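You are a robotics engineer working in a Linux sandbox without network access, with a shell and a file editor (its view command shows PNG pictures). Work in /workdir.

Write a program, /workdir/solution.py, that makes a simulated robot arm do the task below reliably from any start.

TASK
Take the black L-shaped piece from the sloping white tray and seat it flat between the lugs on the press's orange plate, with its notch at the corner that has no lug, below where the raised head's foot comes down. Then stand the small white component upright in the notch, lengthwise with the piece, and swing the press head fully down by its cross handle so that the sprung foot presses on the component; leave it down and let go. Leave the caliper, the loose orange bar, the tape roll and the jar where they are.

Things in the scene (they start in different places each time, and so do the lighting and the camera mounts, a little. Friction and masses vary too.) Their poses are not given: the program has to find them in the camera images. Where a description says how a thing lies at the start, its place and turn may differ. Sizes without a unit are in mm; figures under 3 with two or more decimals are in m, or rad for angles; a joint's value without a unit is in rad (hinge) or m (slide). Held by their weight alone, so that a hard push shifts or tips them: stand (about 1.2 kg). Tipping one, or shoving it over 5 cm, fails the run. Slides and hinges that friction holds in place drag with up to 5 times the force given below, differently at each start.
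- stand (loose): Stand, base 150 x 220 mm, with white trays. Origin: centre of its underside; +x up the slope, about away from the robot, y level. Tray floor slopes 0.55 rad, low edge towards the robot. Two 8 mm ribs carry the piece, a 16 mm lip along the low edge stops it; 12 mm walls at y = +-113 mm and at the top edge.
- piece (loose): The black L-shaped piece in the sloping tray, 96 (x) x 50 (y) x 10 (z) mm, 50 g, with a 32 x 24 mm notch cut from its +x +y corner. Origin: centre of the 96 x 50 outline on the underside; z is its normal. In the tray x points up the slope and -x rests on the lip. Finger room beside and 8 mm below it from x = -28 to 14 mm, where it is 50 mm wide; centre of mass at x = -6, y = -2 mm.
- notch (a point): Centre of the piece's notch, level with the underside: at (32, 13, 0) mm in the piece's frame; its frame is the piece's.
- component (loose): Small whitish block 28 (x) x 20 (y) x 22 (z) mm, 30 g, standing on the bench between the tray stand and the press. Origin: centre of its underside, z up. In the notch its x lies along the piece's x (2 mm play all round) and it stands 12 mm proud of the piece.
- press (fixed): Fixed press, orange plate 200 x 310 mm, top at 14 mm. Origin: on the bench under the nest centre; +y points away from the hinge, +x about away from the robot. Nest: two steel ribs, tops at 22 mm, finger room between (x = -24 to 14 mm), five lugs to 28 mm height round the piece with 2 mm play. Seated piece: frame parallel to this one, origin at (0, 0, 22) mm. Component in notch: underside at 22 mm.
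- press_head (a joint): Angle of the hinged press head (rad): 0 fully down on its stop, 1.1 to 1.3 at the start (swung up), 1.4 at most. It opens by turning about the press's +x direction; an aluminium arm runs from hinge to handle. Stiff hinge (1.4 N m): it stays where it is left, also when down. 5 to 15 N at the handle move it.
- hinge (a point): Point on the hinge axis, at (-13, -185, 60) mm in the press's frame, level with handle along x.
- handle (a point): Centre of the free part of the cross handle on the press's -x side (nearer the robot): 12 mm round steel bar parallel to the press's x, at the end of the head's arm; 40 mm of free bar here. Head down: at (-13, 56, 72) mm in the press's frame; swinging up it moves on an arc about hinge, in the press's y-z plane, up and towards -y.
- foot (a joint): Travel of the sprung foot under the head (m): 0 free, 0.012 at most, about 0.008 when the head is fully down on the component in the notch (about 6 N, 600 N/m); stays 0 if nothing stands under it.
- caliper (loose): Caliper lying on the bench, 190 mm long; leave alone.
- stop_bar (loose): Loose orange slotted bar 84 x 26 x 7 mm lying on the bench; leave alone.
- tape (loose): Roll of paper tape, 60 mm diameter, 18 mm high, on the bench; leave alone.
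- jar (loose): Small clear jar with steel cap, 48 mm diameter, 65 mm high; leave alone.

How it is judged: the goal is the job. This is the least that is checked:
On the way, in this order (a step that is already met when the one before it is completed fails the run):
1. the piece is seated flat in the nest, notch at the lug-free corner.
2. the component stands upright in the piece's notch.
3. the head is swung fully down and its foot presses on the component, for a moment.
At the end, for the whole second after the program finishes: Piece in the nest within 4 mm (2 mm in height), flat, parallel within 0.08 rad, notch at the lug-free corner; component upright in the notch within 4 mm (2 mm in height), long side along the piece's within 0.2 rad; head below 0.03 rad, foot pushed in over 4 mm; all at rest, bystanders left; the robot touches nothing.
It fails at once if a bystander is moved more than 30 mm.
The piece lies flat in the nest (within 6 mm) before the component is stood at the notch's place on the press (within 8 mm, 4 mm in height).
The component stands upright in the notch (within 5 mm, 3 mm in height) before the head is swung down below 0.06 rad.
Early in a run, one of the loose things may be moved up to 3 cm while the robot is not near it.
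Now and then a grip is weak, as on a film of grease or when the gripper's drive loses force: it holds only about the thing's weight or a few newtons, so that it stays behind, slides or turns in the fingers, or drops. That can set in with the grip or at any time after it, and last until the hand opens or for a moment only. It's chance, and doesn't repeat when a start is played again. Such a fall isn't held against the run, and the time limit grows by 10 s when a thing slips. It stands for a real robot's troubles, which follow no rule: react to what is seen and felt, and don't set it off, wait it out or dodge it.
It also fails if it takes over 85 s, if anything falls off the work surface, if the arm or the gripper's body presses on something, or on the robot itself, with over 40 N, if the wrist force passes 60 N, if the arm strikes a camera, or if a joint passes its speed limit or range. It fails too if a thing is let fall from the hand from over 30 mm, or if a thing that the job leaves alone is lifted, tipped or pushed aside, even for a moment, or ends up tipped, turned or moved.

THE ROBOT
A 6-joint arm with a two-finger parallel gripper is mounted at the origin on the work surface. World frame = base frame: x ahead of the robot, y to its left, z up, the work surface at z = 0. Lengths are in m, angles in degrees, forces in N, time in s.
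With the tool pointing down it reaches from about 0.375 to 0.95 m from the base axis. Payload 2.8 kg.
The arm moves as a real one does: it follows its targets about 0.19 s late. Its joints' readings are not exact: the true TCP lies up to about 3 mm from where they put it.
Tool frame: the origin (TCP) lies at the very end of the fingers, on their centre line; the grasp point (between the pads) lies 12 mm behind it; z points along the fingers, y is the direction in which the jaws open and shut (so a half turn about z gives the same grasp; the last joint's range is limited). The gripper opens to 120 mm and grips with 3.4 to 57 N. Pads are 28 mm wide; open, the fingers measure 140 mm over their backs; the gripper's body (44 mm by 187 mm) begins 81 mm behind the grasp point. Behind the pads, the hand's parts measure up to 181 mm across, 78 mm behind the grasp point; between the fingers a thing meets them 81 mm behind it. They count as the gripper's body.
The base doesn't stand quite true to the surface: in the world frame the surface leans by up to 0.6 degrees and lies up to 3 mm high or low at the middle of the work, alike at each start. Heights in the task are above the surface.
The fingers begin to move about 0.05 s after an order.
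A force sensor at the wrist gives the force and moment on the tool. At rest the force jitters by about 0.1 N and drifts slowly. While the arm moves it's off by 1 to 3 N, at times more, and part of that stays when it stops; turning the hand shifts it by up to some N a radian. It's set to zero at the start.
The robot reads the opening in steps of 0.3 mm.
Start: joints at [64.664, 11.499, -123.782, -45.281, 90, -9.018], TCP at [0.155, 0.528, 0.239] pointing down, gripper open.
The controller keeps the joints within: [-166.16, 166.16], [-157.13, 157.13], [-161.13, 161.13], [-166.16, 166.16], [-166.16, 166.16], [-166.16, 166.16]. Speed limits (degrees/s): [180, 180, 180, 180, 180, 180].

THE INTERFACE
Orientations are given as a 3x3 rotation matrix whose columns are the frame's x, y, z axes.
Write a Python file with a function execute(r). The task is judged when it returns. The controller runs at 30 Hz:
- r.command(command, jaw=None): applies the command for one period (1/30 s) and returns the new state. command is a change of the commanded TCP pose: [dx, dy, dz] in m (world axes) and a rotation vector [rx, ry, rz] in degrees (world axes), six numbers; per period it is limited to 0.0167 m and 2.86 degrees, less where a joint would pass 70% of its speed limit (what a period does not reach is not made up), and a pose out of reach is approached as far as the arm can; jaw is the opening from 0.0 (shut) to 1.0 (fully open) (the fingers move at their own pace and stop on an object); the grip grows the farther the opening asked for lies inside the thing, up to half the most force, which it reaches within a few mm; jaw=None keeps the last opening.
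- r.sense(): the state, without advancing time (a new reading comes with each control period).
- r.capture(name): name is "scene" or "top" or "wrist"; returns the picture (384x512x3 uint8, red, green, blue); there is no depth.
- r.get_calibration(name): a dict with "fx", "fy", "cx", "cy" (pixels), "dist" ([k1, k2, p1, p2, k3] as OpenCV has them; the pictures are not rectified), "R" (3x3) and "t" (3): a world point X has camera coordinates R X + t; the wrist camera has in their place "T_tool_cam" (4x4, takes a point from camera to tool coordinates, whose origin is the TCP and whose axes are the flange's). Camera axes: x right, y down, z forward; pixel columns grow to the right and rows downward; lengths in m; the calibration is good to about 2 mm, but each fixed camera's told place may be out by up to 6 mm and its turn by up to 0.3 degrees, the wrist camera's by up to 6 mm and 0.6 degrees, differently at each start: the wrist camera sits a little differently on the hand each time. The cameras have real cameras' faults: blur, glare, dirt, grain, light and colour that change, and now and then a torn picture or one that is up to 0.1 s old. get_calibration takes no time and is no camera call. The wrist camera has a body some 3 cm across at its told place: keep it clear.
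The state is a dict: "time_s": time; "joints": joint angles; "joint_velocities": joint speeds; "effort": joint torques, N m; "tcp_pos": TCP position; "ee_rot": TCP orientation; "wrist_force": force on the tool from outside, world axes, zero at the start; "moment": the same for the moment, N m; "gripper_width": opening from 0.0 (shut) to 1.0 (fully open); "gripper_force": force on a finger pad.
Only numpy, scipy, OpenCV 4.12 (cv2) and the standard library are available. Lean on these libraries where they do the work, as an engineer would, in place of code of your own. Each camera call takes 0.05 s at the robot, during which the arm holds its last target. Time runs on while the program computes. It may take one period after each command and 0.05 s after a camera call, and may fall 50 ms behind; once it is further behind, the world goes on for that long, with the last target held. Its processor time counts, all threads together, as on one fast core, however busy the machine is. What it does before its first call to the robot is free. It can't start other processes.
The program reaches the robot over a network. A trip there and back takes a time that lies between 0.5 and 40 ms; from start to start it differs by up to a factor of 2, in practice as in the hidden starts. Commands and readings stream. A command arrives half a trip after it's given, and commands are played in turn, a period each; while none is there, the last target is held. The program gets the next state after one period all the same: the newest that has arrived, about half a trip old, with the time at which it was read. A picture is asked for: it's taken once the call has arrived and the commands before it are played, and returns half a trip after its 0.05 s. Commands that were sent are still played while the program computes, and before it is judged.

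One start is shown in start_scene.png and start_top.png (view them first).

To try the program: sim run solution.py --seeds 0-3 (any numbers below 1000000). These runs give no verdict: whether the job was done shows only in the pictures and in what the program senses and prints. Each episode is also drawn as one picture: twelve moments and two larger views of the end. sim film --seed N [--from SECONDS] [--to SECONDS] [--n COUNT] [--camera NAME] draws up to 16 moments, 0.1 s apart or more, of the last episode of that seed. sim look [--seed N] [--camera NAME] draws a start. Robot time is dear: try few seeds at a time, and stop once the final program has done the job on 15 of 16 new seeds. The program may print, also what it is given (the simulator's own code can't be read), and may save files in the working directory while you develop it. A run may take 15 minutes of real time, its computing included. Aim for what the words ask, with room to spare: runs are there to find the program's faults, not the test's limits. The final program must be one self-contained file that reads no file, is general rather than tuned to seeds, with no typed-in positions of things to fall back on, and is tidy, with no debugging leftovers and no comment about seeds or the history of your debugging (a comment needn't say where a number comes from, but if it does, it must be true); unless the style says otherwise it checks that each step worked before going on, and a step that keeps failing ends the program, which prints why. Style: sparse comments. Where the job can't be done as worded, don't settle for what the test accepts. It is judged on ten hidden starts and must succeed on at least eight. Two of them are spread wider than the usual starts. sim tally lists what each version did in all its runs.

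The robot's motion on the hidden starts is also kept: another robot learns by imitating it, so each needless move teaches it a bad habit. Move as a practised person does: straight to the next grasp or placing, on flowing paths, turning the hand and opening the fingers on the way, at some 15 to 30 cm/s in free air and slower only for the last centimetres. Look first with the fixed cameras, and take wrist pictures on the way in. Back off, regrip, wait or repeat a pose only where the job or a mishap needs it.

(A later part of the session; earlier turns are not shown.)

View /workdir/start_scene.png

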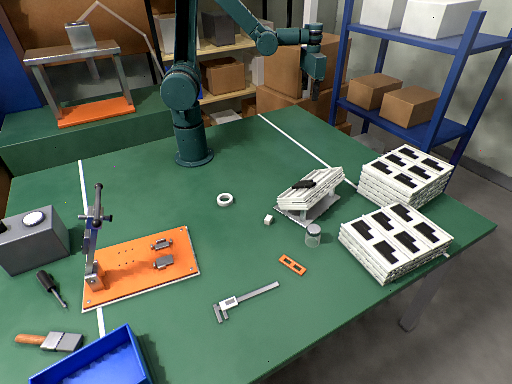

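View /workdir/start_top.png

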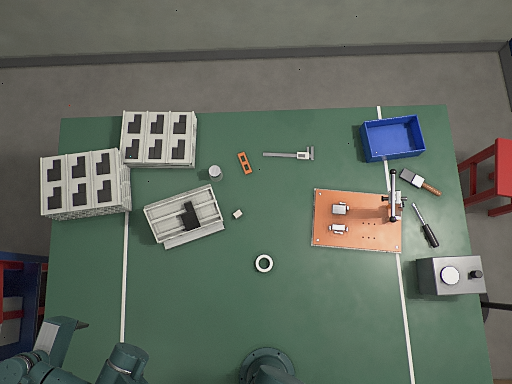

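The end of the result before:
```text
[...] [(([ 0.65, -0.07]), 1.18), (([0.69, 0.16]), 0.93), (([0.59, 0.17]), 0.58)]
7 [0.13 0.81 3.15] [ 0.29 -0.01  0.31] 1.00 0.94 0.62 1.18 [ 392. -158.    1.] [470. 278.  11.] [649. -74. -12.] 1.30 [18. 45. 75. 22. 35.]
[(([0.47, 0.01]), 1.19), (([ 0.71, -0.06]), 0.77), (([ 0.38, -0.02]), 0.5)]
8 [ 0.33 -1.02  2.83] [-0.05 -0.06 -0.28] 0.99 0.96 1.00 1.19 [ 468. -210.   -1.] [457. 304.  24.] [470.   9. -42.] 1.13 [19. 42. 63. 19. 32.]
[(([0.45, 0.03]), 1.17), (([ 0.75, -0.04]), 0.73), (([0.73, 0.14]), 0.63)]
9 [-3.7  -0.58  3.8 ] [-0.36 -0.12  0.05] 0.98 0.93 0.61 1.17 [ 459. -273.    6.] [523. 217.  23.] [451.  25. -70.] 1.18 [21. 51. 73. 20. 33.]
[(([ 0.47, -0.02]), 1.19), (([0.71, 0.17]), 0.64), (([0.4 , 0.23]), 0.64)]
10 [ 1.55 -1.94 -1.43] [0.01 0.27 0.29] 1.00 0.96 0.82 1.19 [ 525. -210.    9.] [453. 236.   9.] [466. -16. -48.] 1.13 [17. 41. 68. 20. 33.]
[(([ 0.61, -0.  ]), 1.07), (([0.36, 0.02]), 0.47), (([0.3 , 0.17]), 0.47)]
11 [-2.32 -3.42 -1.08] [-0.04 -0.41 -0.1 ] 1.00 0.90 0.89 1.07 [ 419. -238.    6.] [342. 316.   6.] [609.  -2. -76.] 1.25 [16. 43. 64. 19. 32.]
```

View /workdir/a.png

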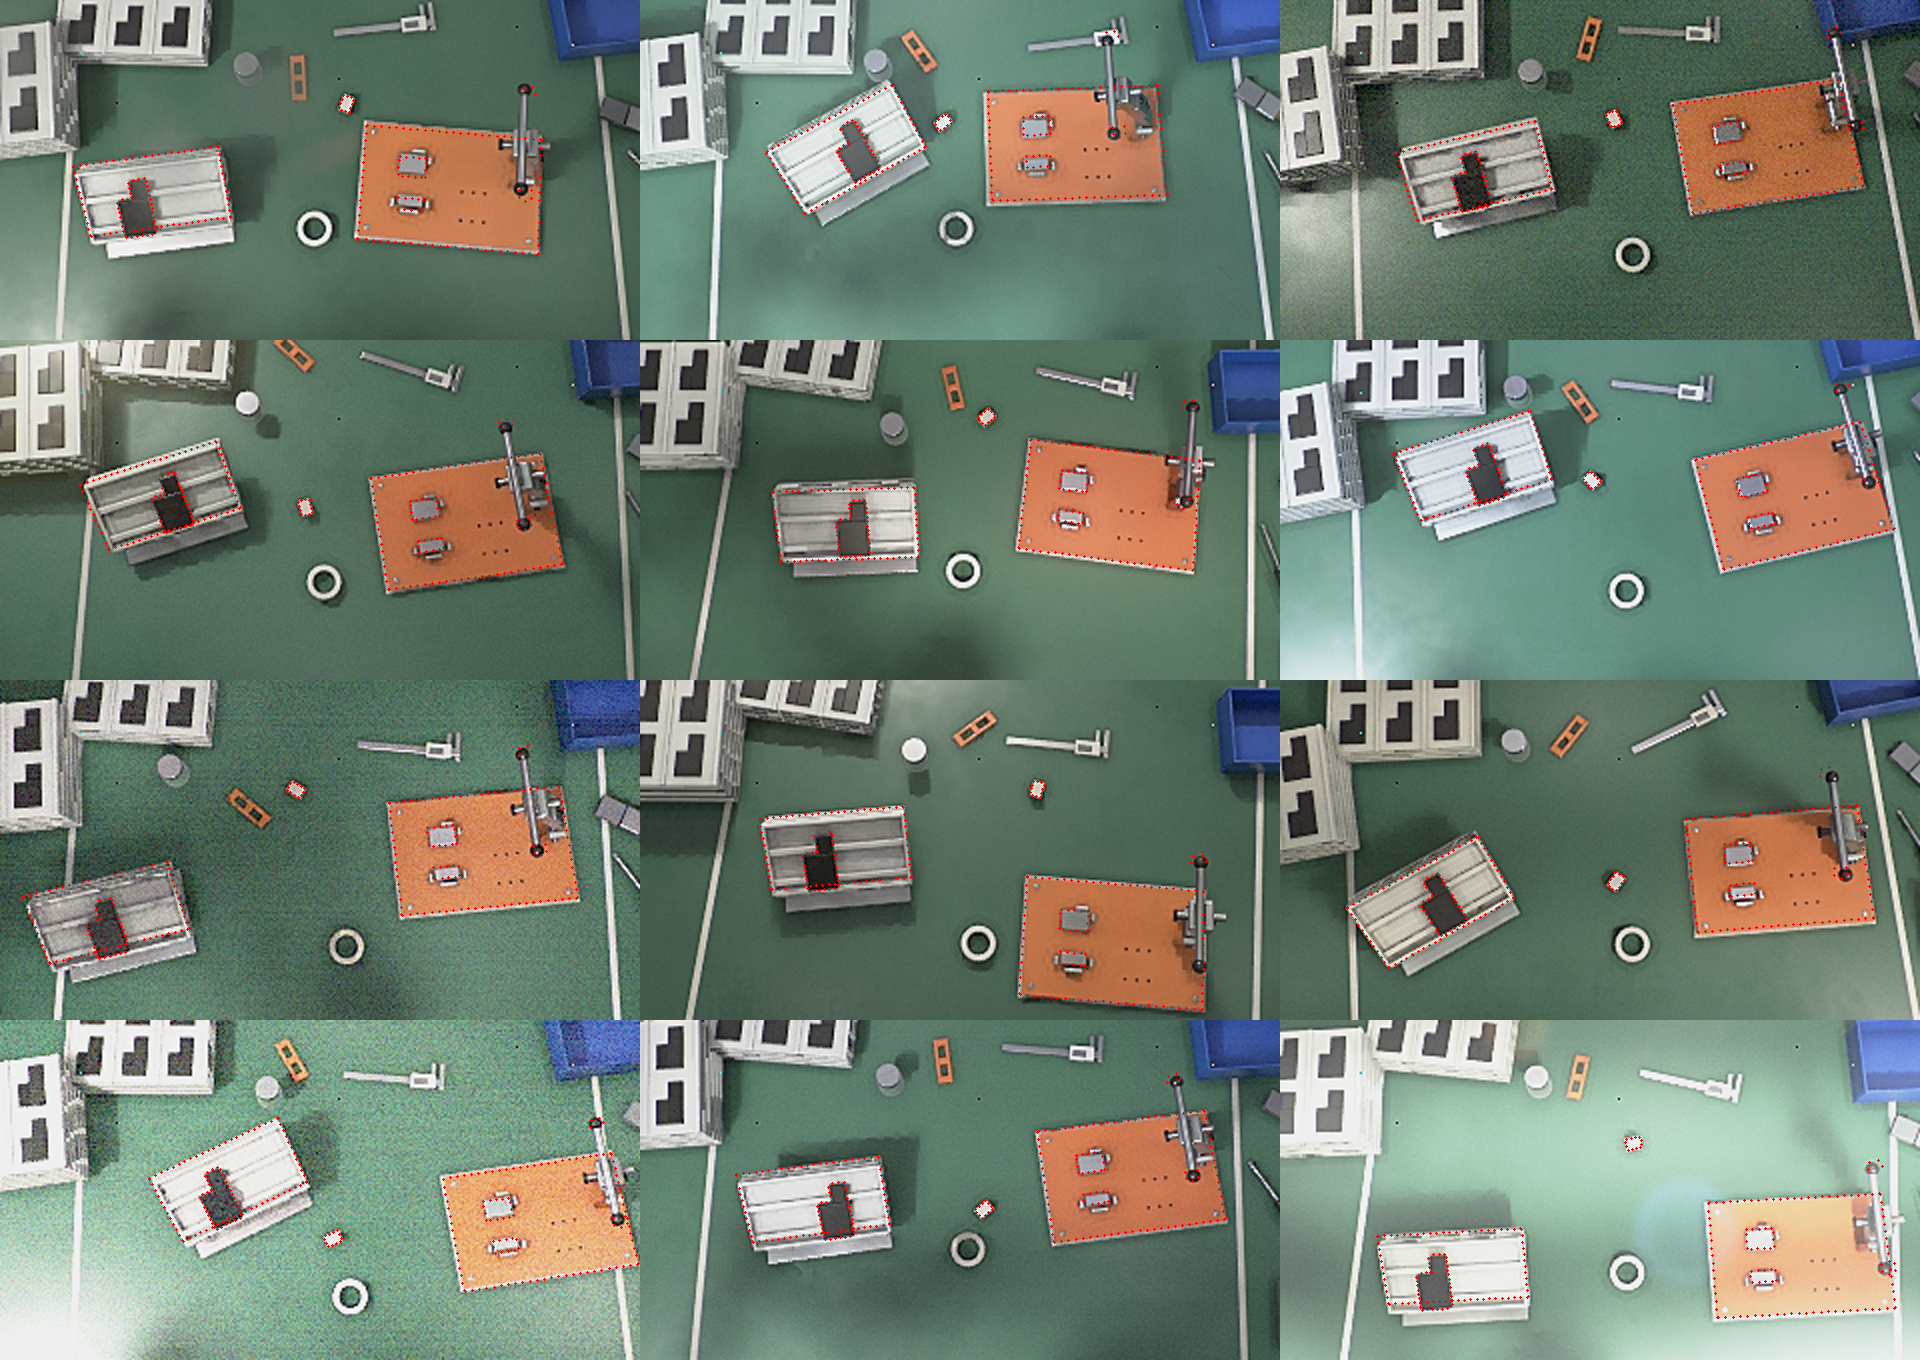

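```bash
cd /workdir; cat > kin.py <<'E'
from core import *
import pickle
np.set_printoptions(precision=3,suppress=True,linewidth=200)
log,pics,cal=pickle.load(open('d/survey.pkl','rb'))
Q=np.radians([l[2]['joints'] for l in log[::10]]);P=np.array([l[2]['tcp_pos'] for l in log[::10]]);R=np.array([l[2]['ee_rot'] for l in log[::10]])
def Rr(a,q): return twist(np.r_[0,0,0,np.eye(3)[a]*q])
def fk(q,g,s):
    T=Rr(2,q[0])@frame(z=g[0])@Rr(1,q[1])@frame(z=g[1])@Rr(1,-q[2])@frame(0,g[5],g[2])@Rr(1,s[0]*q[3])@frame(z=g[3])@Rr(2,s[1]*q[4])@frame(y=s[3]*g[4])@Rr(1,s[2]*q[5])
    return T
import itertools
res=[]
for s in itertools.product((1,-1),repeat=4):
    o=least_squares(lambda g:np.concatenate([fk(q,g,s)[:3,3]-p for q,p in zip(Q,P)]),[.2,.45,.4,.1,.3,.1]);
    C=[fk(q,o.x,s)[:3,:3].T@r for q,r in zip(Q,R)];res.append((o.cost+np.std(C,0).sum(),s,o.x,C[0]))
c,s,g,C=min(res,key=lambda a:a[0]);print(c,s,g,C)
def ik(T):
    def f(q):
        A=fk(q,g,s);A[:3,:3]=A[:3,:3]@C;return offset(A,T)
    return np.degrees(least_squares(f,np.radians([10,30,-130,-100,90,0])).x)
for x,y,yaw in [(.557,.23,27),(.342,.316,6),(.389,.378,15),(.453,.236,9),(.33,.25,0),(.33,.22,30),(.4,.2,10)]:
    pc=frame(x,y,.09,yaw*DEG,.55)
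    print(x,y,yaw,*[ik(pc@frame(-.006,0,h)@FLIP).round() for h in(0,.07,.12)])
for x,y in[(.392,-.158),(.33,-.1)]:
    print([ik(frame(x,y+dy,z,0,p)@FLIP).round() for dy,z,p in((0,.02,0),(0,.06,.21),(-.1,.35,0))])
E
python3 kin.py
```

```text
1.3542310485157295e-15 (1, 1, -1, 1) [ 0.33   0.419  0.369  0.2   -0.24   0.086] [[ 0. -1. -0.]
 [-0.  0. -1.]
 [ 1.  0.  0.]]
0.557 0.23 27 [  11.   58. -132. -130.   98.  -14.] [   9.   47. -141. -128.   99.  -15.] [   8.   38. -147. -125.  100.  -16.]
0.342 0.316 6 [  41.   64. -148. -149.   72.   31.] [  45.   51. -157. -143.   71.   35.] [  48.  157. -199. -291.   69.   38.]
0.389 0.378 15 [  41.   59. -138. -136.   77.   23.] [  43.   47. -147. -132.   76.   25.] [  45.   37. -151. -126.   75.   27.]
0.453 0.236 9 [  21.   63. -144. -148.   84.   10.] [  22.   53. -153. -147.   83.   11.] [  23.   44. -159. -143.   83.   12.]
0.33 0.25 0 [  36.   73. -154. -164.   72.   32.] [  40.   63. -164. -162.   70.   36.] [  44.   50. -169. -153.   69.   39.]
0.33 0.22 30 [  17.   89. -157. -188.   97.  -11.] [  14.  204. -191. -335.   98.  -13.] [  13.  160. -180. -281.   99.  -14.]
0.4 0.2 10 [  18.   73. -151. -166.   86.    7.] [  19.   68. -162. -171.   85.    7.] [  20.   64. -169. -175.   85.    8.]
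[array([ -34.,   47., -148., -104.,   90.,  -34.]), array([ -38.,   50., -154., -124.,   97.,  -37.]), array([ -44.,  -10., -125.,  -24.,   90.,  -44.])]
[array([ -31.,   57., -159., -126.,   90.,  -31.]), array([ -37.,   72., -166., -157.,   97.,  -36.]), array([ -44.,   92., -226., -229.,   90.,  -44.])]
```

```bash
cd /workdir; python3 - <<'E'
s=open('p2b.py').read()
a=s.index("def find_block");b=s.index("def handle_at")
s=s[:a]+'''def find_blocks(top, scene, tray, press):
    """Places between the tray and the press that look like the block, the likeliest first."""
    middle = (tray[:3, 3] + press[:3, 3]) / 2
    plane, half, step = frame(*middle[:2], BLOCK_HEIGHT), 0.3, 3 * MM
    points = apply(plane, grid(half, half, step))
    yaws = np.arange(-90, 90, 15) * DEG
    score, yaw = correlate(rectify(top, plane, half, half, step, WHITE), step,
                           [(BLOCK, 1)], yaws, 18 * MM)
    side = rectify(scene, shifted(plane, -8 * MM * UP), half, half, step, WHITE)
    side, _ = correlate(side, step, [(box(-17, 17, -14, 14), 1)], [0.0], 20 * MM)
    score += 0.4 * cv2.dilate(side, np.ones((9, 9), np.uint8))
    score[(points[..., 1] > tray[1, 3]) | (points[..., 1] < press[1, 3] - 0.05)] = -1
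    score[[0, 1, 2, -3, -2, -1]] = -1
    for T, outline in ((level(tray), TRAY), (press, PLATE)):
        local = apply(inv(T), points)[..., :2]
        score[np.all((local > outline[0] - 10 * MM) & (local < outline[2] + 10 * MM), -1)] = -1
    found = []
    for start, value in peaks(score, yaw, shifted(plane, -BLOCK_HEIGHT * UP), step, 3):
        block, quality = fit([top], start, block_edges, [MM, MM, 1e-6, 1e-6, 1e-6, 0.1], (2, 2))
        found.append((block, value + 0.3 * quality))
    return sorted(found, key=lambda f: -f[1])


'''+s[b:]
s=s.replace('''    return [plane @ frame(*(p - middle) * step, yaw=yaw[tuple(p)]) for p in top]''','''    return [(plane @ frame(*(p - middle) * step, yaw=yaw[tuple(p)]), score[tuple(p)]) for p in top]''')
s=s.replace('"""Poses of the strongest','"""Poses and scores of the strongest')
s=s.replace("peaks(score, yaw, bench, step, 1)[0] @","peaks(score, yaw, bench, step, 1)[0][0] @").replace("for T in peaks(score, yaw, plane, step, 4)","for T, _ in peaks(score, yaw, plane, step, 4)")
s=s.replace("    return peaks(score, yaw, guess, step, count)","    return [T for T, _ in peaks(score, yaw, guess, step, count)]")
s=s.replace("""    level, quality = fit(views, frame(*start[:3, 3], yaw_of(start)), sloped, spread, reaches)
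    return level @ slope""","""    base, quality = fit(views, level(start), sloped, spread, reaches)
    return base @ slope""")
open('p2b.py','w').write(s)
s=open('p1.py').read()
s=s.replace('''def wrap(''','''def level(T):
    return frame(*T[:3, 3], yaw_of(T))


def wrap(''')
s=s.replace('''class Failure(Exception):
    """A step that cannot be completed."""''','''class Failure(Exception):
    """The job cannot go on."""


class Mishap(Exception):
    """One try at a step went wrong."""''')
open('p1.py','w').write(s)
E
cat > p3.py <<'E'

# ---------------------------------------------------------------- motion

START = frame(0.155, 0.528, 0.239, yaw=(64.664 + 9.018) * DEG) @ FLIP
SPEED = 0.28
CREEP = 0.02
ACCELERATION = 0.8
TURN_RATE = 65 * DEG
ELBOW_LIMIT = 154 * DEG


def elbow_bend(tool):
    """Bend of the third joint for a tool pose."""
    wrist = tool[:3, 3] - 0.24 * tool[:3, 2]
    heading = np.arctan2(wrist[1], wrist[0]) - np.arcsin(0.086 / norm(wrist[:2]))
    plane = np.array([[np.cos(heading), np.sin(heading), 0], UP])
    out, up = plane @ tool[:3, 2]
    reach = norm(plane @ wrist - 0.2 * np.array([-up, out]) / np.hypot(out, up) - [0, 0.33])
    return np.arccos(np.clip((reach ** 2 - 0.419 ** 2 - 0.369 ** 2) / (2 * 0.419 * 0.369), -1, 1))


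def hand_angles(tool):
    """Yaw, pitch and roll of the hand, with the yaw's cut where the last joint's range ends."""
    yaw, pitch, roll = Rotation.from_matrix((tool @ FLIP)[:3, :3]).as_euler("ZYX")
    heading = np.arctan2(tool[1, 3], tool[0, 3]) - 9 * DEG
    return np.array([heading + np.clip(wrap(yaw - heading), -160 * DEG, 160 * DEG), -pitch, roll])


def backed_off(tool, distance):
    return tool @ frame(z=-distance)


class Arm:
    def __init__(self, robot):
        self.robot = robot
        self.state = robot.sense()
        self.target = START
        self.speed = 0.0
        self.held_width = None
        self.forces = [np.array(self.state["wrist_force"])]

    @property
    def tool(self):
        T = np.eye(4)
        T[:3, :3], T[:3, 3] = self.state["ee_rot"], self.state["tcp_pos"]
        return T

    @property
    def opening(self):
        return self.state["gripper_width"] * FULL_OPENING

    def force(self, periods=2):
        return np.mean(self.forces[-periods:], 0)

    def step(self, target=None, opening=None):
        target = self.target if target is None else target
        turn = Rotation.from_matrix(target[:3, :3] @ self.target[:3, :3].T).as_rotvec(degrees=True)
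        shift = target[:3, 3] - self.target[:3, 3]
        jaw = None if opening is None else float(np.clip(opening / FULL_OPENING, 0, 1))
        self.state = self.robot.command(np.r_[shift, turn], jaw)
        self.target, self.speed = target, norm(shift) / DT
        self.forces.append(np.array(self.state["wrist_force"]))
        if self.held_width and self.opening < self.held_width - 3 * MM:
            self.held_width = None
            raise Mishap("it slipped out of the fingers")

    def path(self, goal, via, speed, end_speed, turn):
        """Poses, one per period, on a Bezier curve; the hand turns during the share `turn` of it."""
        points = np.array([self.target[:3, 3], *via, goal[:3, 3]])
        curve = BPoly(points[:, None], [0, 1])(np.linspace(0, 1, 150))
        steps = norm(np.diff(curve, axis=0), axis=1) + 1e-7
        s = np.r_[0, np.cumsum(steps)]
        share = np.clip((s / s[-1] - turn[0]) / (turn[1] - turn[0]), 0, 1)
        first = hand_angles(self.target)
        angles = first + np.outer(share * share * (3 - 2 * share), hand_angles(goal) - first)
        bend = norm(np.gradient(np.gradient(curve, s, axis=0), s, axis=0), axis=1)
        twisting = norm(np.gradient(angles, s, axis=0), axis=1)
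        limit = np.minimum(ACCELERATION / (bend + 1e-6), (TURN_RATE / (twisting + 1e-6)) ** 2)
        limit = np.minimum(limit, speed ** 2)
        limit[0], limit[-1] = min(limit[0], self.speed ** 2), end_speed ** 2
        ramp = 2 * ACCELERATION * s
        v = np.sqrt(np.maximum(0, np.minimum(
            np.minimum.accumulate(limit - ramp) + ramp,
            np.minimum.accumulate((limit + ramp)[::-1])[::-1] - ramp)))
        t = np.r_[0, np.cumsum(2 * steps / (v[1:] + v[:-1] + 1e-9))]
        ticks = np.linspace(0, t[-1], int(t[-1] / DT) + 2)[1:]
        rows = np.array([np.interp(ticks, t, column) for column in np.c_[curve, angles].T]).T
        return [frame(*row) @ FLIP for row in rows]

    def move(self, goal, via=(), speed=SPEED, end_speed=0.0, turn=(0, 1), opening=None):
        for pose in self.path(goal, via, speed, end_speed, turn):
            self.step(pose, opening)

    def settle(self, speed=0.01):
        for _ in range(20):
            self.step()
            if np.abs(self.state["joint_velocities"]).max() * DEG * 0.5 < speed:
                break
        if norm(self.tool[:3, 3] - self.target[:3, 3]) > 8 * MM:
            self.target = self.tool

    def reach(self, goal, via=(), limit=8.0):
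        """Go to a grasp, giving up if the fingers run into something."""
        rest = self.force(4)
        poses = self.path(goal, via, 0.15, 0.0, (0, 0.7))
        for pose in poses + [poses[-1]] * 5:
            self.step(pose)
            if norm(self.force() - rest) > limit:
                self.step(backed_off(self.tool, 3 * MM))
                raise Mishap("the fingers ran into something")

    def lower(self, goal, beyond, limit=3.5):
        """Creep down to a goal until the hand feels support. Returns the height left over."""
        rest = self.force(4)
        pose = self.target
        for _ in range(120):
            pose = shifted(pose, -CREEP * DT * UP)
            pose[2, 3] = max(pose[2, 3], goal[2, 3] - beyond)
            self.step(pose)
            left = self.tool[2, 3] - goal[2, 3]
            if self.force(1)[2] - rest[2] > limit or left < 0.7 * MM - beyond:
                break
        self.step(shifted(pose, (self.tool[2, 3] - pose[2, 3] + 0.3 * MM) * UP))
        return left

    def grip(self, width, slack=3 * MM):
        last = np.inf
        for i in range(45):
            self.step(opening=max(width - 10 * MM, 0))
            if i > 3 and abs(last - self.opening) < 0.2 * MM:
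                break
            last = self.opening
        if abs(self.opening - width) > slack:
            raise Mishap(f"the fingers closed to {self.opening / MM:.0f} mm")
        self.held_width = self.opening

    def release(self, opening):
        self.held_width = None
        for _ in range(30):
            self.step(opening=opening)
            if self.opening > opening - 5 * MM:
                break


# ---------------------------------------------------------------- the job

class Job:
    def __init__(self, robot):
        self.robot = robot
        self.calibration = {n: robot.get_calibration(n) for n in ("top", "scene", "wrist")}
        self.arm = Arm(robot)

    def run(self):
        self.attempt("look over the bench", self.survey)
        self.attempt("seat the piece", self.seat_piece, self.recover_piece)
        self.attempt("stand the component in the notch", self.insert_block, self.recover_block)
        self.attempt("swing the head down", self.lower_head, self.recover_handle)

    def attempt(self, name, step, recover=None, tries=4):
        for i in range(tries):
            try:
                if i and recover:
                    recover()
                return step()
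            except Mishap as mishap:
                print(f"Try {i + 1} to {name}: {mishap}.")
        raise Failure(f"could not {name}")

    def fixed_view(self, name, frames=1):
        c = self.calibration[name]
        picture = np.mean([self.robot.capture(name) for _ in range(frames)], 0).astype(np.uint8)
        T = np.eye(4)
        T[:3, :3], T[:3, 3] = c["R"], c["t"]
        return View(picture, c, inv(T))

    def wrist_view(self):
        picture = self.robot.capture("wrist")
        self.arm.state = self.robot.sense()
        tool, half = self.arm.tool, self.arm.opening / MM / 2
        view = View(picture, self.calibration["wrist"], tool @ self.mount)
        view.hide(tool, cuboid(-14, 14, half, half + 9, -85, 0), 2)
        view.hide(tool, cuboid(-14, 14, -half - 9, -half, -85, 0), 2)
        view.hide(tool, cuboid(-22, 22, -70, 70, -100, -97))
        for side in (-1, 1):
            view.hide(tool, cuboid(-16, 16, side * (half + 5), side * (half + 45), -97, -88))
        return view

    def survey(self):
        top, scene = self.fixed_view("top", 2), self.fixed_view("scene")
        self.mount, quality = calibrate_wrist(self.robot.capture("wrist"), self.calibration["wrist"])
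        self.press, press_quality = find_press(top, scene)
        self.piece, piece_quality, self.tray = find_piece(top)
        if quality < 0.6 or press_quality < 0.4 or piece_quality < 0.2:
            raise Mishap("the fingers, the press or the piece did not show clearly")
        self.blocks = [T for T, _ in find_blocks(top, scene, self.tray, self.press)]
        self.elevation = find_handle([top, scene], self.press, 1.05, 1.45, 4 * MM)

    def on_press(self, x, y, z):
        """A displacement given in millimetres along the press's axes."""
        return self.press[:3, :3] @ [x * MM, y * MM, z * MM]

    def see_press(self, view, reaches):
        spread = [8 * MM, 8 * MM, 3 * MM, 0.3 * DEG, 0.3 * DEG, 1.5 * DEG]
        return fit([view], level(self.press), lambda eye: PRESS_EDGES, spread, reaches)

    # ------------------------------------------------------------ piece

    def piece_grasp(self):
        """Square to the piece, or more upright where the elbow would fold too far."""
        for lean in np.arange(0, 33, 4) * DEG:
            depth = 3.5 * MM - 12 * MM * np.sin(lean)
            grasp = self.piece @ frame(PIECE_GRIP_X, 0, -depth, pitch=-lean) @ FLIP
            if elbow_bend(backed_off(grasp, 70 * MM)) < ELBOW_LIMIT:
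                break
        return grasp

    def see_piece(self):
        view = self.wrist_view()
        start, = search(view, self.piece, PIECE, PIECE_HEIGHT, -GREY, 50 * MM,
                        np.arange(-16, 17, 8) * DEG, 2 * MM)
        start[2, 3] = self.piece[2, 3]
        start = shifted(start, self.along_ray(view, start))
        piece, quality = fit_on_slope([view], start, piece_edges, 2 * MM, (8, 4, 2))
        if quality < 0.55:
            raise Mishap("the piece did not show clearly")
        self.piece = piece
        self.tray, _ = find_tray(view, piece)

    def seat_piece(self):
        arm = self.arm
        hover = backed_off(self.piece_grasp(), 70 * MM)
        arm.move(hover, [hover[:3, 3] + 40 * MM * UP], opening=85 * MM)
        arm.settle()
        self.see_piece()
        grasp = self.piece_grasp()
        arm.reach(grasp, [backed_off(grasp, d * MM)[:3, 3] for d in (45, 30)])
        arm.grip(50 * MM)
        held = self.squared(inv(arm.tool) @ self.piece)

        hover = shifted(self.press @ SEAT @ inv(held), self.on_press(0, 35, 32))
        lift = arm.target[:3, 3] + 75 * MM * self.piece[:3, 2]
        arm.move(hover, [lift, hover[:3, 3] + self.on_press(0, 90, 90)], turn=(0.08, 0.85))
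        arm.settle()
        view = self.wrist_view()
        tool = arm.tool
        spread = [2 * MM, 0.3 * MM, 1 * MM, 0.003, 0.015, 0.003]
        piece, quality = fit([view], tool @ held, piece_edges, spread, (5, 3, 2))
        held = inv(tool) @ piece
        view.hide(piece, np.vstack([raised(PIECE, 0), raised(PIECE, PIECE_HEIGHT)]))
        self.press, quality = self.see_press(view, (16, 8, 4, 2))

        goal = self.press @ SEAT @ inv(held)
        arm.move(shifted(goal, 11 * MM * UP), [goal[:3, 3] + 24 * MM * UP], 0.12, CREEP)
        left = arm.lower(goal, 4 * MM)
        print("piece left", left / MM)
        arm.release(74 * MM)
        view = self.wrist_view()
        spread = [2 * MM, 2 * MM, 2 * MM, 0.01, 0.01, 0.03]
        self.piece, quality = fit([view], self.press @ SEAT, piece_edges, spread, (6, 3, 2))
        print("seated", offset(self.press @ SEAT, self.piece) / MM, quality)

    @staticmethod
    def along_ray(view, piece):
        return np.zeros(3)

    @staticmethod
    def squared(held):
        """Pose in the hand once the jaws have centred a thing and turned it parallel."""
        x, _, z = held[:3, 3]
        upright = FLIP @ held
        return frame(x, 0, z) @ FLIP @ frame(yaw=0, pitch=np.arctan2(-upright[0, 2], upright[2, 2]))

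    def recover_piece(self):
        raise Failure("todo")

    recover_block = recover_handle = recover_piece

    # ------------------------------------------------------------ component

    def block_grasp(self, block):
        grasps = []
        for quarter in (0, 2):
            T = block @ frame(z=15 * MM, yaw=quarter * np.pi / 2, pitch=BLOCK_PITCH) @ FLIP
            grasps.append((abs(wrap(yaw_of(T) - yaw_of(self.press))), quarter, T))
        return min(grasps)[2]

    def insert_block(self):
        arm = self.arm
        block = self.blocks[0]
        block[2, 3] = self.press[2, 3]
        hover = shifted(self.block_grasp(block), 60 * MM * UP)
        here = arm.target[:3, 3]
        arm.move(hover, [here + 35 * MM * UP, here + self.on_press(0, 60, 80), hover[:3, 3] + 30 * MM * UP],
                 turn=(0.3, 1))
        arm.step(opening=50 * MM)
        arm.settle()
        view = self.wrist_view()
        start, = search(view, block, BLOCK, BLOCK_HEIGHT, WHITE, 45 * MM,
                        np.arange(-90, 90, 10) * DEG, 1.5 * MM)
        block, quality = fit([view], start, block_edges, [2 * MM, 2 * MM, 0.5 * MM, 1e-6, 1e-6, 0.1], (4, 2, 2))
        grasp = self.block_grasp(block)
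        arm.reach(grasp, [grasp[:3, 3] + d * MM * UP for d in (40, 25)])
        arm.grip(20 * MM)
        held = self.squared(inv(arm.tool) @ block)

        notch = self.piece @ NOTCH
        hover = shifted(notch @ inv(held), self.on_press(0, 25, 20))
        here = arm.target[:3, 3]
        arm.move(hover, [here + 55 * MM * UP, hover[:3, 3] + self.on_press(0, 50, 15)], turn=(0.1, 0.85))
        arm.settle()
        view = self.wrist_view()
        tool = arm.tool
        seen, quality = fit([view], tool @ held, block_edges, [2 * MM, 0.3 * MM, 0.5 * MM, 0.003, 0.01, 0.003], (4, 2, 2))
        print("held block", offset(tool @ held, seen) / MM, quality)
        view.hide(tool @ held, cuboid(-14, 14, -10, 10, 0, 22))
        piece, quality = fit([view], self.piece, piece_edges, [2 * MM, 2 * MM, 0.5 * MM, 0.002, 0.002, 0.01], (4, 2, 2))
        print("piece again", offset(self.piece, piece) / MM, quality)
        goal = shifted(piece @ NOTCH @ inv(held), self.on_press(0.4, 0.4, 0))
        arm.move(shifted(goal, 7 * MM * UP), [goal[:3, 3] + self.on_press(0, 3, 18)], 0.1, CREEP)
        left = arm.lower(goal, 4 * MM)
        print("block left", left / MM)
        arm.release(40 * MM)
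        view = self.wrist_view()
        block, quality = fit([view], piece @ NOTCH, block_edges, [2 * MM, 2 * MM, 1 * MM, 0.003, 0.003, 0.05], (5, 3, 2))
        print("block in", offset(piece @ NOTCH, block) / MM, quality)

    # ------------------------------------------------------------ head

    def handle_grasp(self, handle):
        return handle @ frame(1 * MM, roll=-10 * DEG) @ FLIP @ frame(z=14 * MM)

    def lower_head(self):
        arm = self.arm
        handle = handle_at(self.press, self.elevation)
        hover = backed_off(self.handle_grasp(handle), 60 * MM)
        here = arm.target[:3, 3]
        arm.move(hover, [here + self.on_press(0, 25, 45), here + self.on_press(0, 110, 130),
                         hover[:3, 3] + self.on_press(0, 140, 40)], turn=(0.1, 0.9), opening=45 * MM)
        arm.settle()
        view = self.wrist_view()
        start = handle_at(self.press, find_handle([view], self.press, self.elevation - 0.1, self.elevation + 0.1, 2 * MM))
        handle, quality = fit([view], start, handle_edges, [3 * MM] * 3 + [1e-6, 0.003, 0.01], (6, 3, 2))
        print("handle", offset(start, handle) / MM, quality, elevation_of(self.press, handle[:3, 3]), self.elevation)
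        grasp = self.handle_grasp(handle)
        arm.reach(grasp, [backed_off(grasp, 35 * MM)[:3, 3]])
        rest = arm.force(4)
        arm.grip(12 * MM)
        self.swing(handle, rest)
        arm.release(40 * MM)
        arm.move(backed_off(arm.target, 70 * MM))
        arm.settle()
        view = self.wrist_view()
        start = handle_at(self.press, find_handle([view], self.press, 0, 0.3, 2 * MM))
        handle, quality = fit([view], start, handle_edges, [3 * MM] * 3 + [1e-6, 0.003, 0.01], (6, 3, 2))
        print("down", offset(handle_at(self.press, HANDLE_DOWN), handle) / MM, quality)

    def swing(self, handle, rest):
        arm = self.arm
        start = arm.target
        elevation = elevation_of(self.press, handle[:3, 3])
        origin = handle_at(self.press, elevation)[:3, 3]
        give, speed = np.zeros(3), 0.0
        while True:
            to_go = (elevation - HANDLE_DOWN) * HANDLE_RADIUS
            speed = min(speed + 0.4 * DT, 0.16, np.sqrt(CREEP ** 2 + 0.5 * max(to_go - 8 * MM, 0)))
            elevation -= speed * DT / HANDLE_RADIUS
            now = elevation_of(self.press, arm.tool[:3, 3] - start[:3, 3] + origin)
            outward = self.press[:3, :3] @ [0, np.cos(now), np.sin(now)]
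            against = self.press[:3, :3] @ [0, -np.sin(now), np.cos(now)]
            force = arm.force() - rest
            give += outward * (force @ outward) * 0.4 * MM * DT
            arm.step(shifted(start, handle_at(self.press, elevation)[:3, 3] - origin + give))
            print("%.3f %.3f t %.1f r %.1f x %.1f give %.1f grip %.1f %.1f" % (elevation, now, force @ against, force @ outward, force[0], norm(give) / MM, arm.opening / MM, arm.state["gripper_force"]))
            if to_go < -14 * MM or force @ against > 35:
                break
        arm.step(arm.tool)


def execute(r):
    try:
        Job(r).run()
    except Failure as failure:
        print(f"Stopped: {failure}.")
E
cat > mk.sh <<'E'
cat p1.py p1b.py p2.py p2b.py p3.py > solution.py
E
cat > dev.py <<'E'
import sys, pickle, os, time, traceback, numpy as np
sys.path.insert(0,'/workdir')
import solution as S
np.set_printoptions(precision=1,suppress=True,linewidth=200)
class Rec:
    def __init__(s,r): s.r=r;s.log=[];s.pics=[]
    def command(s,c,jaw=None):
        st=s.r.command(c,jaw);s.log.append((np.array(c),jaw,st));return st
    def sense(s): return s.r.sense()
    def get_calibration(s,n): return s.r.get_calibration(n)
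    def capture(s,n):
        a=s.r.sense();p=s.r.capture(n);s.pics.append((n,p,a,s.r.sense()));return p
def execute(r):
    R=Rec(r);fits=[];f0=S.fit
    def fit(views,start,shape,spread,reaches=(6,3,2)):
        T,q=f0(views,start,shape,spread,reaches);v=views[0]
        if R.log: fits.append((len(R.pics)-1,sys._getframe(1).f_code.co_name,start,T,q,v.project(T,shape(v.eye(T))[:,:3]),v.clear.copy(),v.camera))
        return T,q
    S.fit=fit
    if os.path.exists('/workdir/inject.py'): exec(open('/workdir/inject.py').read(),dict(S=S,R=R,np=np))
    try: S.execute(R)
    except Exception: print(traceback.format_exc())
    S.fit=f0
    cal={n:r.get_calibration(n) for n in('top','scene','wrist')}
    pickle.dump((R.log,R.pics,fits,cal),open('/workdir/d/last.pkl','wb'))
E
cat > go.sh <<'E'
sh mk.sh
for s in "$@"; do rm -f d/last.pkl; sim run dev.py --seeds $s-$s | grep -v '^1 run'; mv d/last.pkl d/r$s.pkl; done
E
cat > show.py <<'E'
import sys,pickle,cv2,numpy as np
ims=[]
for s in sys.argv[1:]:
    s,_,sel=s.partition(':');log,pics,fits,cal=pickle.load(open(f'd/r{s}.pkl','rb'));row=[]
    for i,(n,p,a,b) in enumerate(pics):
        F=[f for f in fits if f[0]==i]
        if not F: continue
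        im=cv2.resize((255*(p[:,:,::-1]/255.)**.7).astype('u1')[20:340,96:416],None,fx=2,fy=2,interpolation=cv2.INTER_CUBIC)
        for k,f in enumerate(F[-4:]):
            col=[(0,0,255),(255,255,0),(0,255,255),(255,0,255)][k]
            for u in f[5]:
                if 0<=u[1]<383 and 0<=u[0]<511 and f[6][int(u[1]+.5),int(u[0]+.5)]: cv2.circle(im,(int((u[0]-96)*2+1),int((u[1]-20)*2+1)),1,col,-1)
            cv2.putText(im,'%s %s %.2f t%.1f'%(s,f[1],f[4],a['time_s']),(5,18+18*k),0,.55,col,1)
        row.append(im)
    ims+=[row[int(j)] for j in sel.split(',') if int(j)<len(row)] if sel else row
while len(ims)%3: ims.append(ims[0]*0)
cv2.imwrite('a.png',np.vstack([np.hstack(ims[j:j+3]) for j in range(0,len(ims),3)]))
E
sh go.sh 1; python3 show.py 1
```

View /workdir/a.png

```text
seed 1: ran (23.6 s, 0.17 s of it while the program computed)
  peaks (forces smoothed over 0.04 s; joint_speed as a share of its limit): {'wrist_N': 48.12, 'joint_speed': 0.51}
  printed:
    piece left -1.135723207233142
    seated [ 0.6  0.1 -0.  -0.4  1.2 -5.9] 0.5555555555555556
    held block [ 0.2 -0.   0.   0.   0.2  0. ] 0.3888888888888889
    piece again [ 0.9 -1.4 -0.  -0.   0.1  2.4] 0.78125
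    block left -0.01865424455407133
    block in [  1.    1.   -0.1  -0.    0.1 -15.6] 0.9166666666666666
    handle [-1.6 -1.  -1.3 -0.  -0.1 -1.1] 1.0 1.17966236530871 1.1940000000000002
    1.178 1.177 t -3.2 r 2.8 x 1.0 give 0.0 grip 11.5 28.5
    1.174 1.177 t -3.6 r 6.6 x -0.7 give 0.1 grip 11.5 28.5
    1.169 1.177 t -3.1 r 6.2 x -0.1 give 0.2 grip 11.5 28.5
    1.161 1.177 t -3.2 r 5.4 x -0.0 give 0.3 grip 11.5 28.5
    1.152 1.177 t -3.4 r 5.1 x 0.4 give 0.3 grip 11.5 28.5
    1.141 1.177 t -2.8 r 5.1 x 1.3 give 0.4 grip 11.5 28.5
    1.128 1.177 t -2.8 r 5.3 x 1.5 give 0.5 grip 11.5 28.5
    1.113 1.177 t -2.7 r 5.1 x 1.9 give 0.6 grip 11.5 28.5
    1.097 1.177 t -2.2 r 5.5 x 2.3 give 0.6 grip 11.5 28.5
    1.078 1.177 t -1.6 r 6.8 x 2.4 give 0.7 grip 11.5 28.5
    1.058 1.177 t 0.5 r 7.0 x 3.4 give 0.8 grip 11.5 28.5
    1.036 1.177 t 3.9 r 5.5 x 4.9 give 0.9 grip 11.5 28.5
    1.014 1.170 t 6.1 r 5.1 x 5.1 give 1.0 grip 11.5 28.5
    0.992 1.157 t 5.5 r 5.8 x 4.5 give 1.0 grip 11.5 28.5
    0.970 1.144 t 5.1 r 6.8 x 4.0 give 1.1 grip 11.5 28.5
    0.948 1.132 t 6.4 r 7.6 x 3.9 give 1.2 grip 11.5 28.5
    0.925 1.118 t 7.9 r 6.9 x 3.8 give 1.3 grip 11.5 28.5
    0.903 1.099 t 7.4 r 7.4 x 2.5 give 1.4 grip 11.5 28.5
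    0.881 1.078 t 5.9 r 8.5 x 1.7 give 1.5 grip 11.5 28.5
    0.859 1.056 t 5.8 r 8.4 x 2.0 give 1.6 grip 11.5 28.5
    0.837 1.035 t 6.6 r 8.4 x 1.7 give 1.7 grip 11.5 28.5
    0.815 1.013 t 7.2 r 7.8 x 1.6 give 1.8 grip 11.5 28.5
    0.793 0.991 t 6.8 r 7.9 x 1.1 give 2.0 grip 11.5 28.5
    0.771 0.969 t 6.6 r 8.1 x 0.5 give 2.1 grip 11.5 28.5
    0.749 0.947 t 6.9 r 7.9 x 0.8 give 2.2 grip 11.5 28.5
    0.727 0.924 t 7.1 r 7.7 x 1.0 give 2.3 grip 11.5 28.5
    0.704 0.902 t 6.6 r 6.8 x 1.0 give 2.4 grip 11.5 28.5
    0.682 0.880 t 6.0 r 6.0 x 1.8 give 2.4 grip 11.5 28.5
    0.660 0.858 t 6.0 r 5.4 x 2.4 give 2.5 grip 11.5 28.5
    0.638 0.835 t 6.9 r 4.6 x 2.6 give 2.6 grip 11.5 28.5
    0.616 0.813 t 7.8 r 4.1 x 2.7 give 2.6 grip 11.5 28.5
    0.594 0.791 t 7.8 r 4.6 x 2.5 give 2.7 grip 11.5 28.5
    0.572 0.769 t 7.1 r 5.7 x 1.8 give 2.7 grip 11.5 28.5
    0.550 0.746 t 6.7 r 4.7 x 1.9 give 2.8 grip 11.5 28.5
    0.528 0.724 t 6.4 r 4.4 x 3.1 give 2.9 grip 11.5 28.5
    0.506 0.701 t 6.8 r 5.0 x 3.0 give 2.9 grip 11.5 28.5
    0.483 0.679 t 7.1 r 3.9 x 2.6 give 3.0 grip 11.5 28.5
    0.461 0.657 t 6.1 r 3.4 x 2.9 give 3.0 grip 11.5 28.5
    0.439 0.634 t 5.6 r 4.0 x 2.3 give 3.1 grip 11.5 28.5
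    0.417 0.611 t 5.9 r 4.1 x 1.9 give 3.1 grip 11.5 28.5
    0.395 0.589 t 6.0 r 3.6 x 2.3 give 3.2 grip 11.5 28.5
    0.373 0.566 t 5.7 r 2.9 x 2.7 give 3.2 grip 11.5 28.5
    0.351 0.544 t 5.8 r 2.1 x 2.6 give 3.2 grip 11.5 28.5
    0.329 0.521 t 5.4 r 1.3 x 2.2 give 3.2 grip 11.5 28.5
    0.307 0.499 t 5.6 r 1.5 x 1.7 give 3.2 grip 11.2 28.8
    0.285 0.476 t 5.8 r 2.7 x 2.3 give 3.3 grip 11.2 28.6
    0.263 0.453 t 6.3 r 3.1 x 3.8 give 3.3 grip 11.2 28.5
    0.242 0.431 t 6.0 r 2.9 x 3.8 give 3.3 grip 11.2 28.3
    0.223 0.408 t 5.7 r 2.4 x 3.5 give 3.4 grip 11.2 28.2
    0.205 0.386 t 5.6 r 2.5 x 2.8 give 3.4 grip 10.9 28.1
    0.188 0.363 t 5.5 r 3.0 x 2.9 give 3.4 grip 10.9 28.1
    0.172 0.340 t 6.0 r 3.3 x 3.4 give 3.5 grip 10.9 28.1
    0.157 0.318 t 6.1 r 3.2 x 3.2 give 3.5 grip 10.9 28.1
    0.144 0.297 t 5.8 r 2.8 x 2.7 give 3.5 grip 10.9 28.1
    0.132 0.276 t 5.3 r 3.5 x 2.7 give 3.6 grip 10.9 28.2
    0.121 0.256 t 5.0 r 3.7 x 3.2 give 3.6 grip 10.9 28.2
    0.111 0.238 t 5.0 r 3.1 x 3.4 give 3.6 grip 10.9 28.3
    0.103 0.220 t 5.4 r 3.4 x 3.0 give 3.7 grip 10.9 28.4
    0.095 0.204 t 5.7 r 3.6 x 2.8 give 3.7 grip 10.9 28.4
    0.089 0.188 t 5.7 r 3.0 x 3.1 give 3.7 grip 10.9 28.5
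    0.085 0.174 t 5.8 r 2.8 x 4.0 give 3.8 grip 10.9 28.6
    0.081 0.162 t 5.9 r 2.1 x 5.5 give 3.8 grip 10.9 28.6
    0.078 0.150 t 6.1 r 1.2 x 7.2 give 3.8 grip 10.6 28.6
    0.076 0.140 t 5.9 r 1.2 x 8.6 give 3.8 grip 10.6 28.7
    0.073 0.131 t 5.3 r 1.7 x 8.7 give 3.8 grip 10.6 28.7
    0.070 0.123 t 5.4 r 1.8 x 9.1 give 3.9 grip 10.6 28.7
    0.067 0.117 t 5.7 r 1.6 x 9.9 give 3.9 grip 10.6 28.7
    0.065 0.112 t 5.6 r 1.5 x 10.2 give 3.9 grip 10.6 28.7
    0.062 0.107 t 5.6 r 1.5 x 10.0 give 3.9 grip 10.6 28.7
    0.059 0.103 t 5.5 r 1.4 x 10.1 give 3.9 grip 10.6 28.6
    0.056 0.100 t 5.5 r 1.5 x 10.6 give 3.9 grip 10.6 28.6
    0.054 0.096 t 5.7 r 1.6 x 10.7 give 3.9 grip 10.6 28.6
    0.051 0.093 t 5.7 r 1.7 x 10.9 give 4.0 grip 10.6 28.7
    0.048 0.091 t 5.8 r 1.6 x 11.3 give 4.0 grip 10.6 28.6
    0.045 0.088 t 6.0 r 1.4 x 11.8 give 4.0 grip 10.6 28.6
    0.043 0.085 t 6.0 r 1.6 x 12.2 give 4.0 grip 10.6 28.6
    0.040 0.082 t 5.9 r 1.6 x 12.7 give 4.0 grip 10.6 28.6
    0.037 0.079 t 5.7 r 1.3 x 13.0 give 4.0 grip 10.6 28.5
    0.034 0.077 t 5.7 r 1.0 x 13.2 give 4.0 grip 10.6 28.5
    0.031 0.074 t 5.6 r 0.8 x 13.8 give 4.1 grip 10.6 28.5
    0.029 0.072 t 5.8 r 0.7 x 14.5 give 4.1 grip 10.6 28.5
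    0.026 0.069 t 5.7 r 0.9 x 14.9 give 4.1 grip 10.6 28.5
    0.023 0.066 t 5.8 r 1.3 x 15.0 give 4.1 grip 10.6 28.5
    0.020 0.064 t 6.6 r 1.2 x 14.4 give 4.1 grip 10.6 28.5
    0.018 0.061 t 7.6 r 1.4 x 13.5 give 4.1 grip 10.6 28.5
    0.015 0.059 t 8.0 r 1.4 x 12.9 give 4.1 grip 10.6 28.5
    0.012 0.056 t 8.1 r 1.1 x 12.5 give 4.1 grip 10.6 28.5
    0.009 0.053 t 8.2 r 1.0 x 12.1 give 4.1 grip 10.6 28.5
    0.007 0.050 t 8.3 r 1.3 x 12.0 give 4.2 grip 10.6 28.5
    0.004 0.048 t 8.9 r 1.5 x 12.0 give 4.2 grip 10.6 28.5
    0.001 0.045 t 9.4 r 1.4 x 12.0 give 4.2 grip 10.6 28.5
    -0.002 0.042 t 9.2 r 1.5 x 11.9 give 4.2 grip 10.6 28.5
    -0.004 0.040 t 9.5 r 1.5 x 11.6 give 4.2 grip 10.6 28.5
    -0.007 0.037 t 9.9 r 1.5 x 11.4 give 4.2 grip 10.6 28.5
    -0.010 0.034 t 9.9 r 1.5 x 11.1 give 4.2 grip 10.6 28.5
    -0.013 0.032 t 10.2 r 1.3 x 10.7 give 4.3 grip 10.6 28.5
    down [ 0.5  0.2 -1.5 -0.  -0.3 -2.1] 1.0
seed 1 drawn, picture: /workdir/pics/film_15_1.png
```

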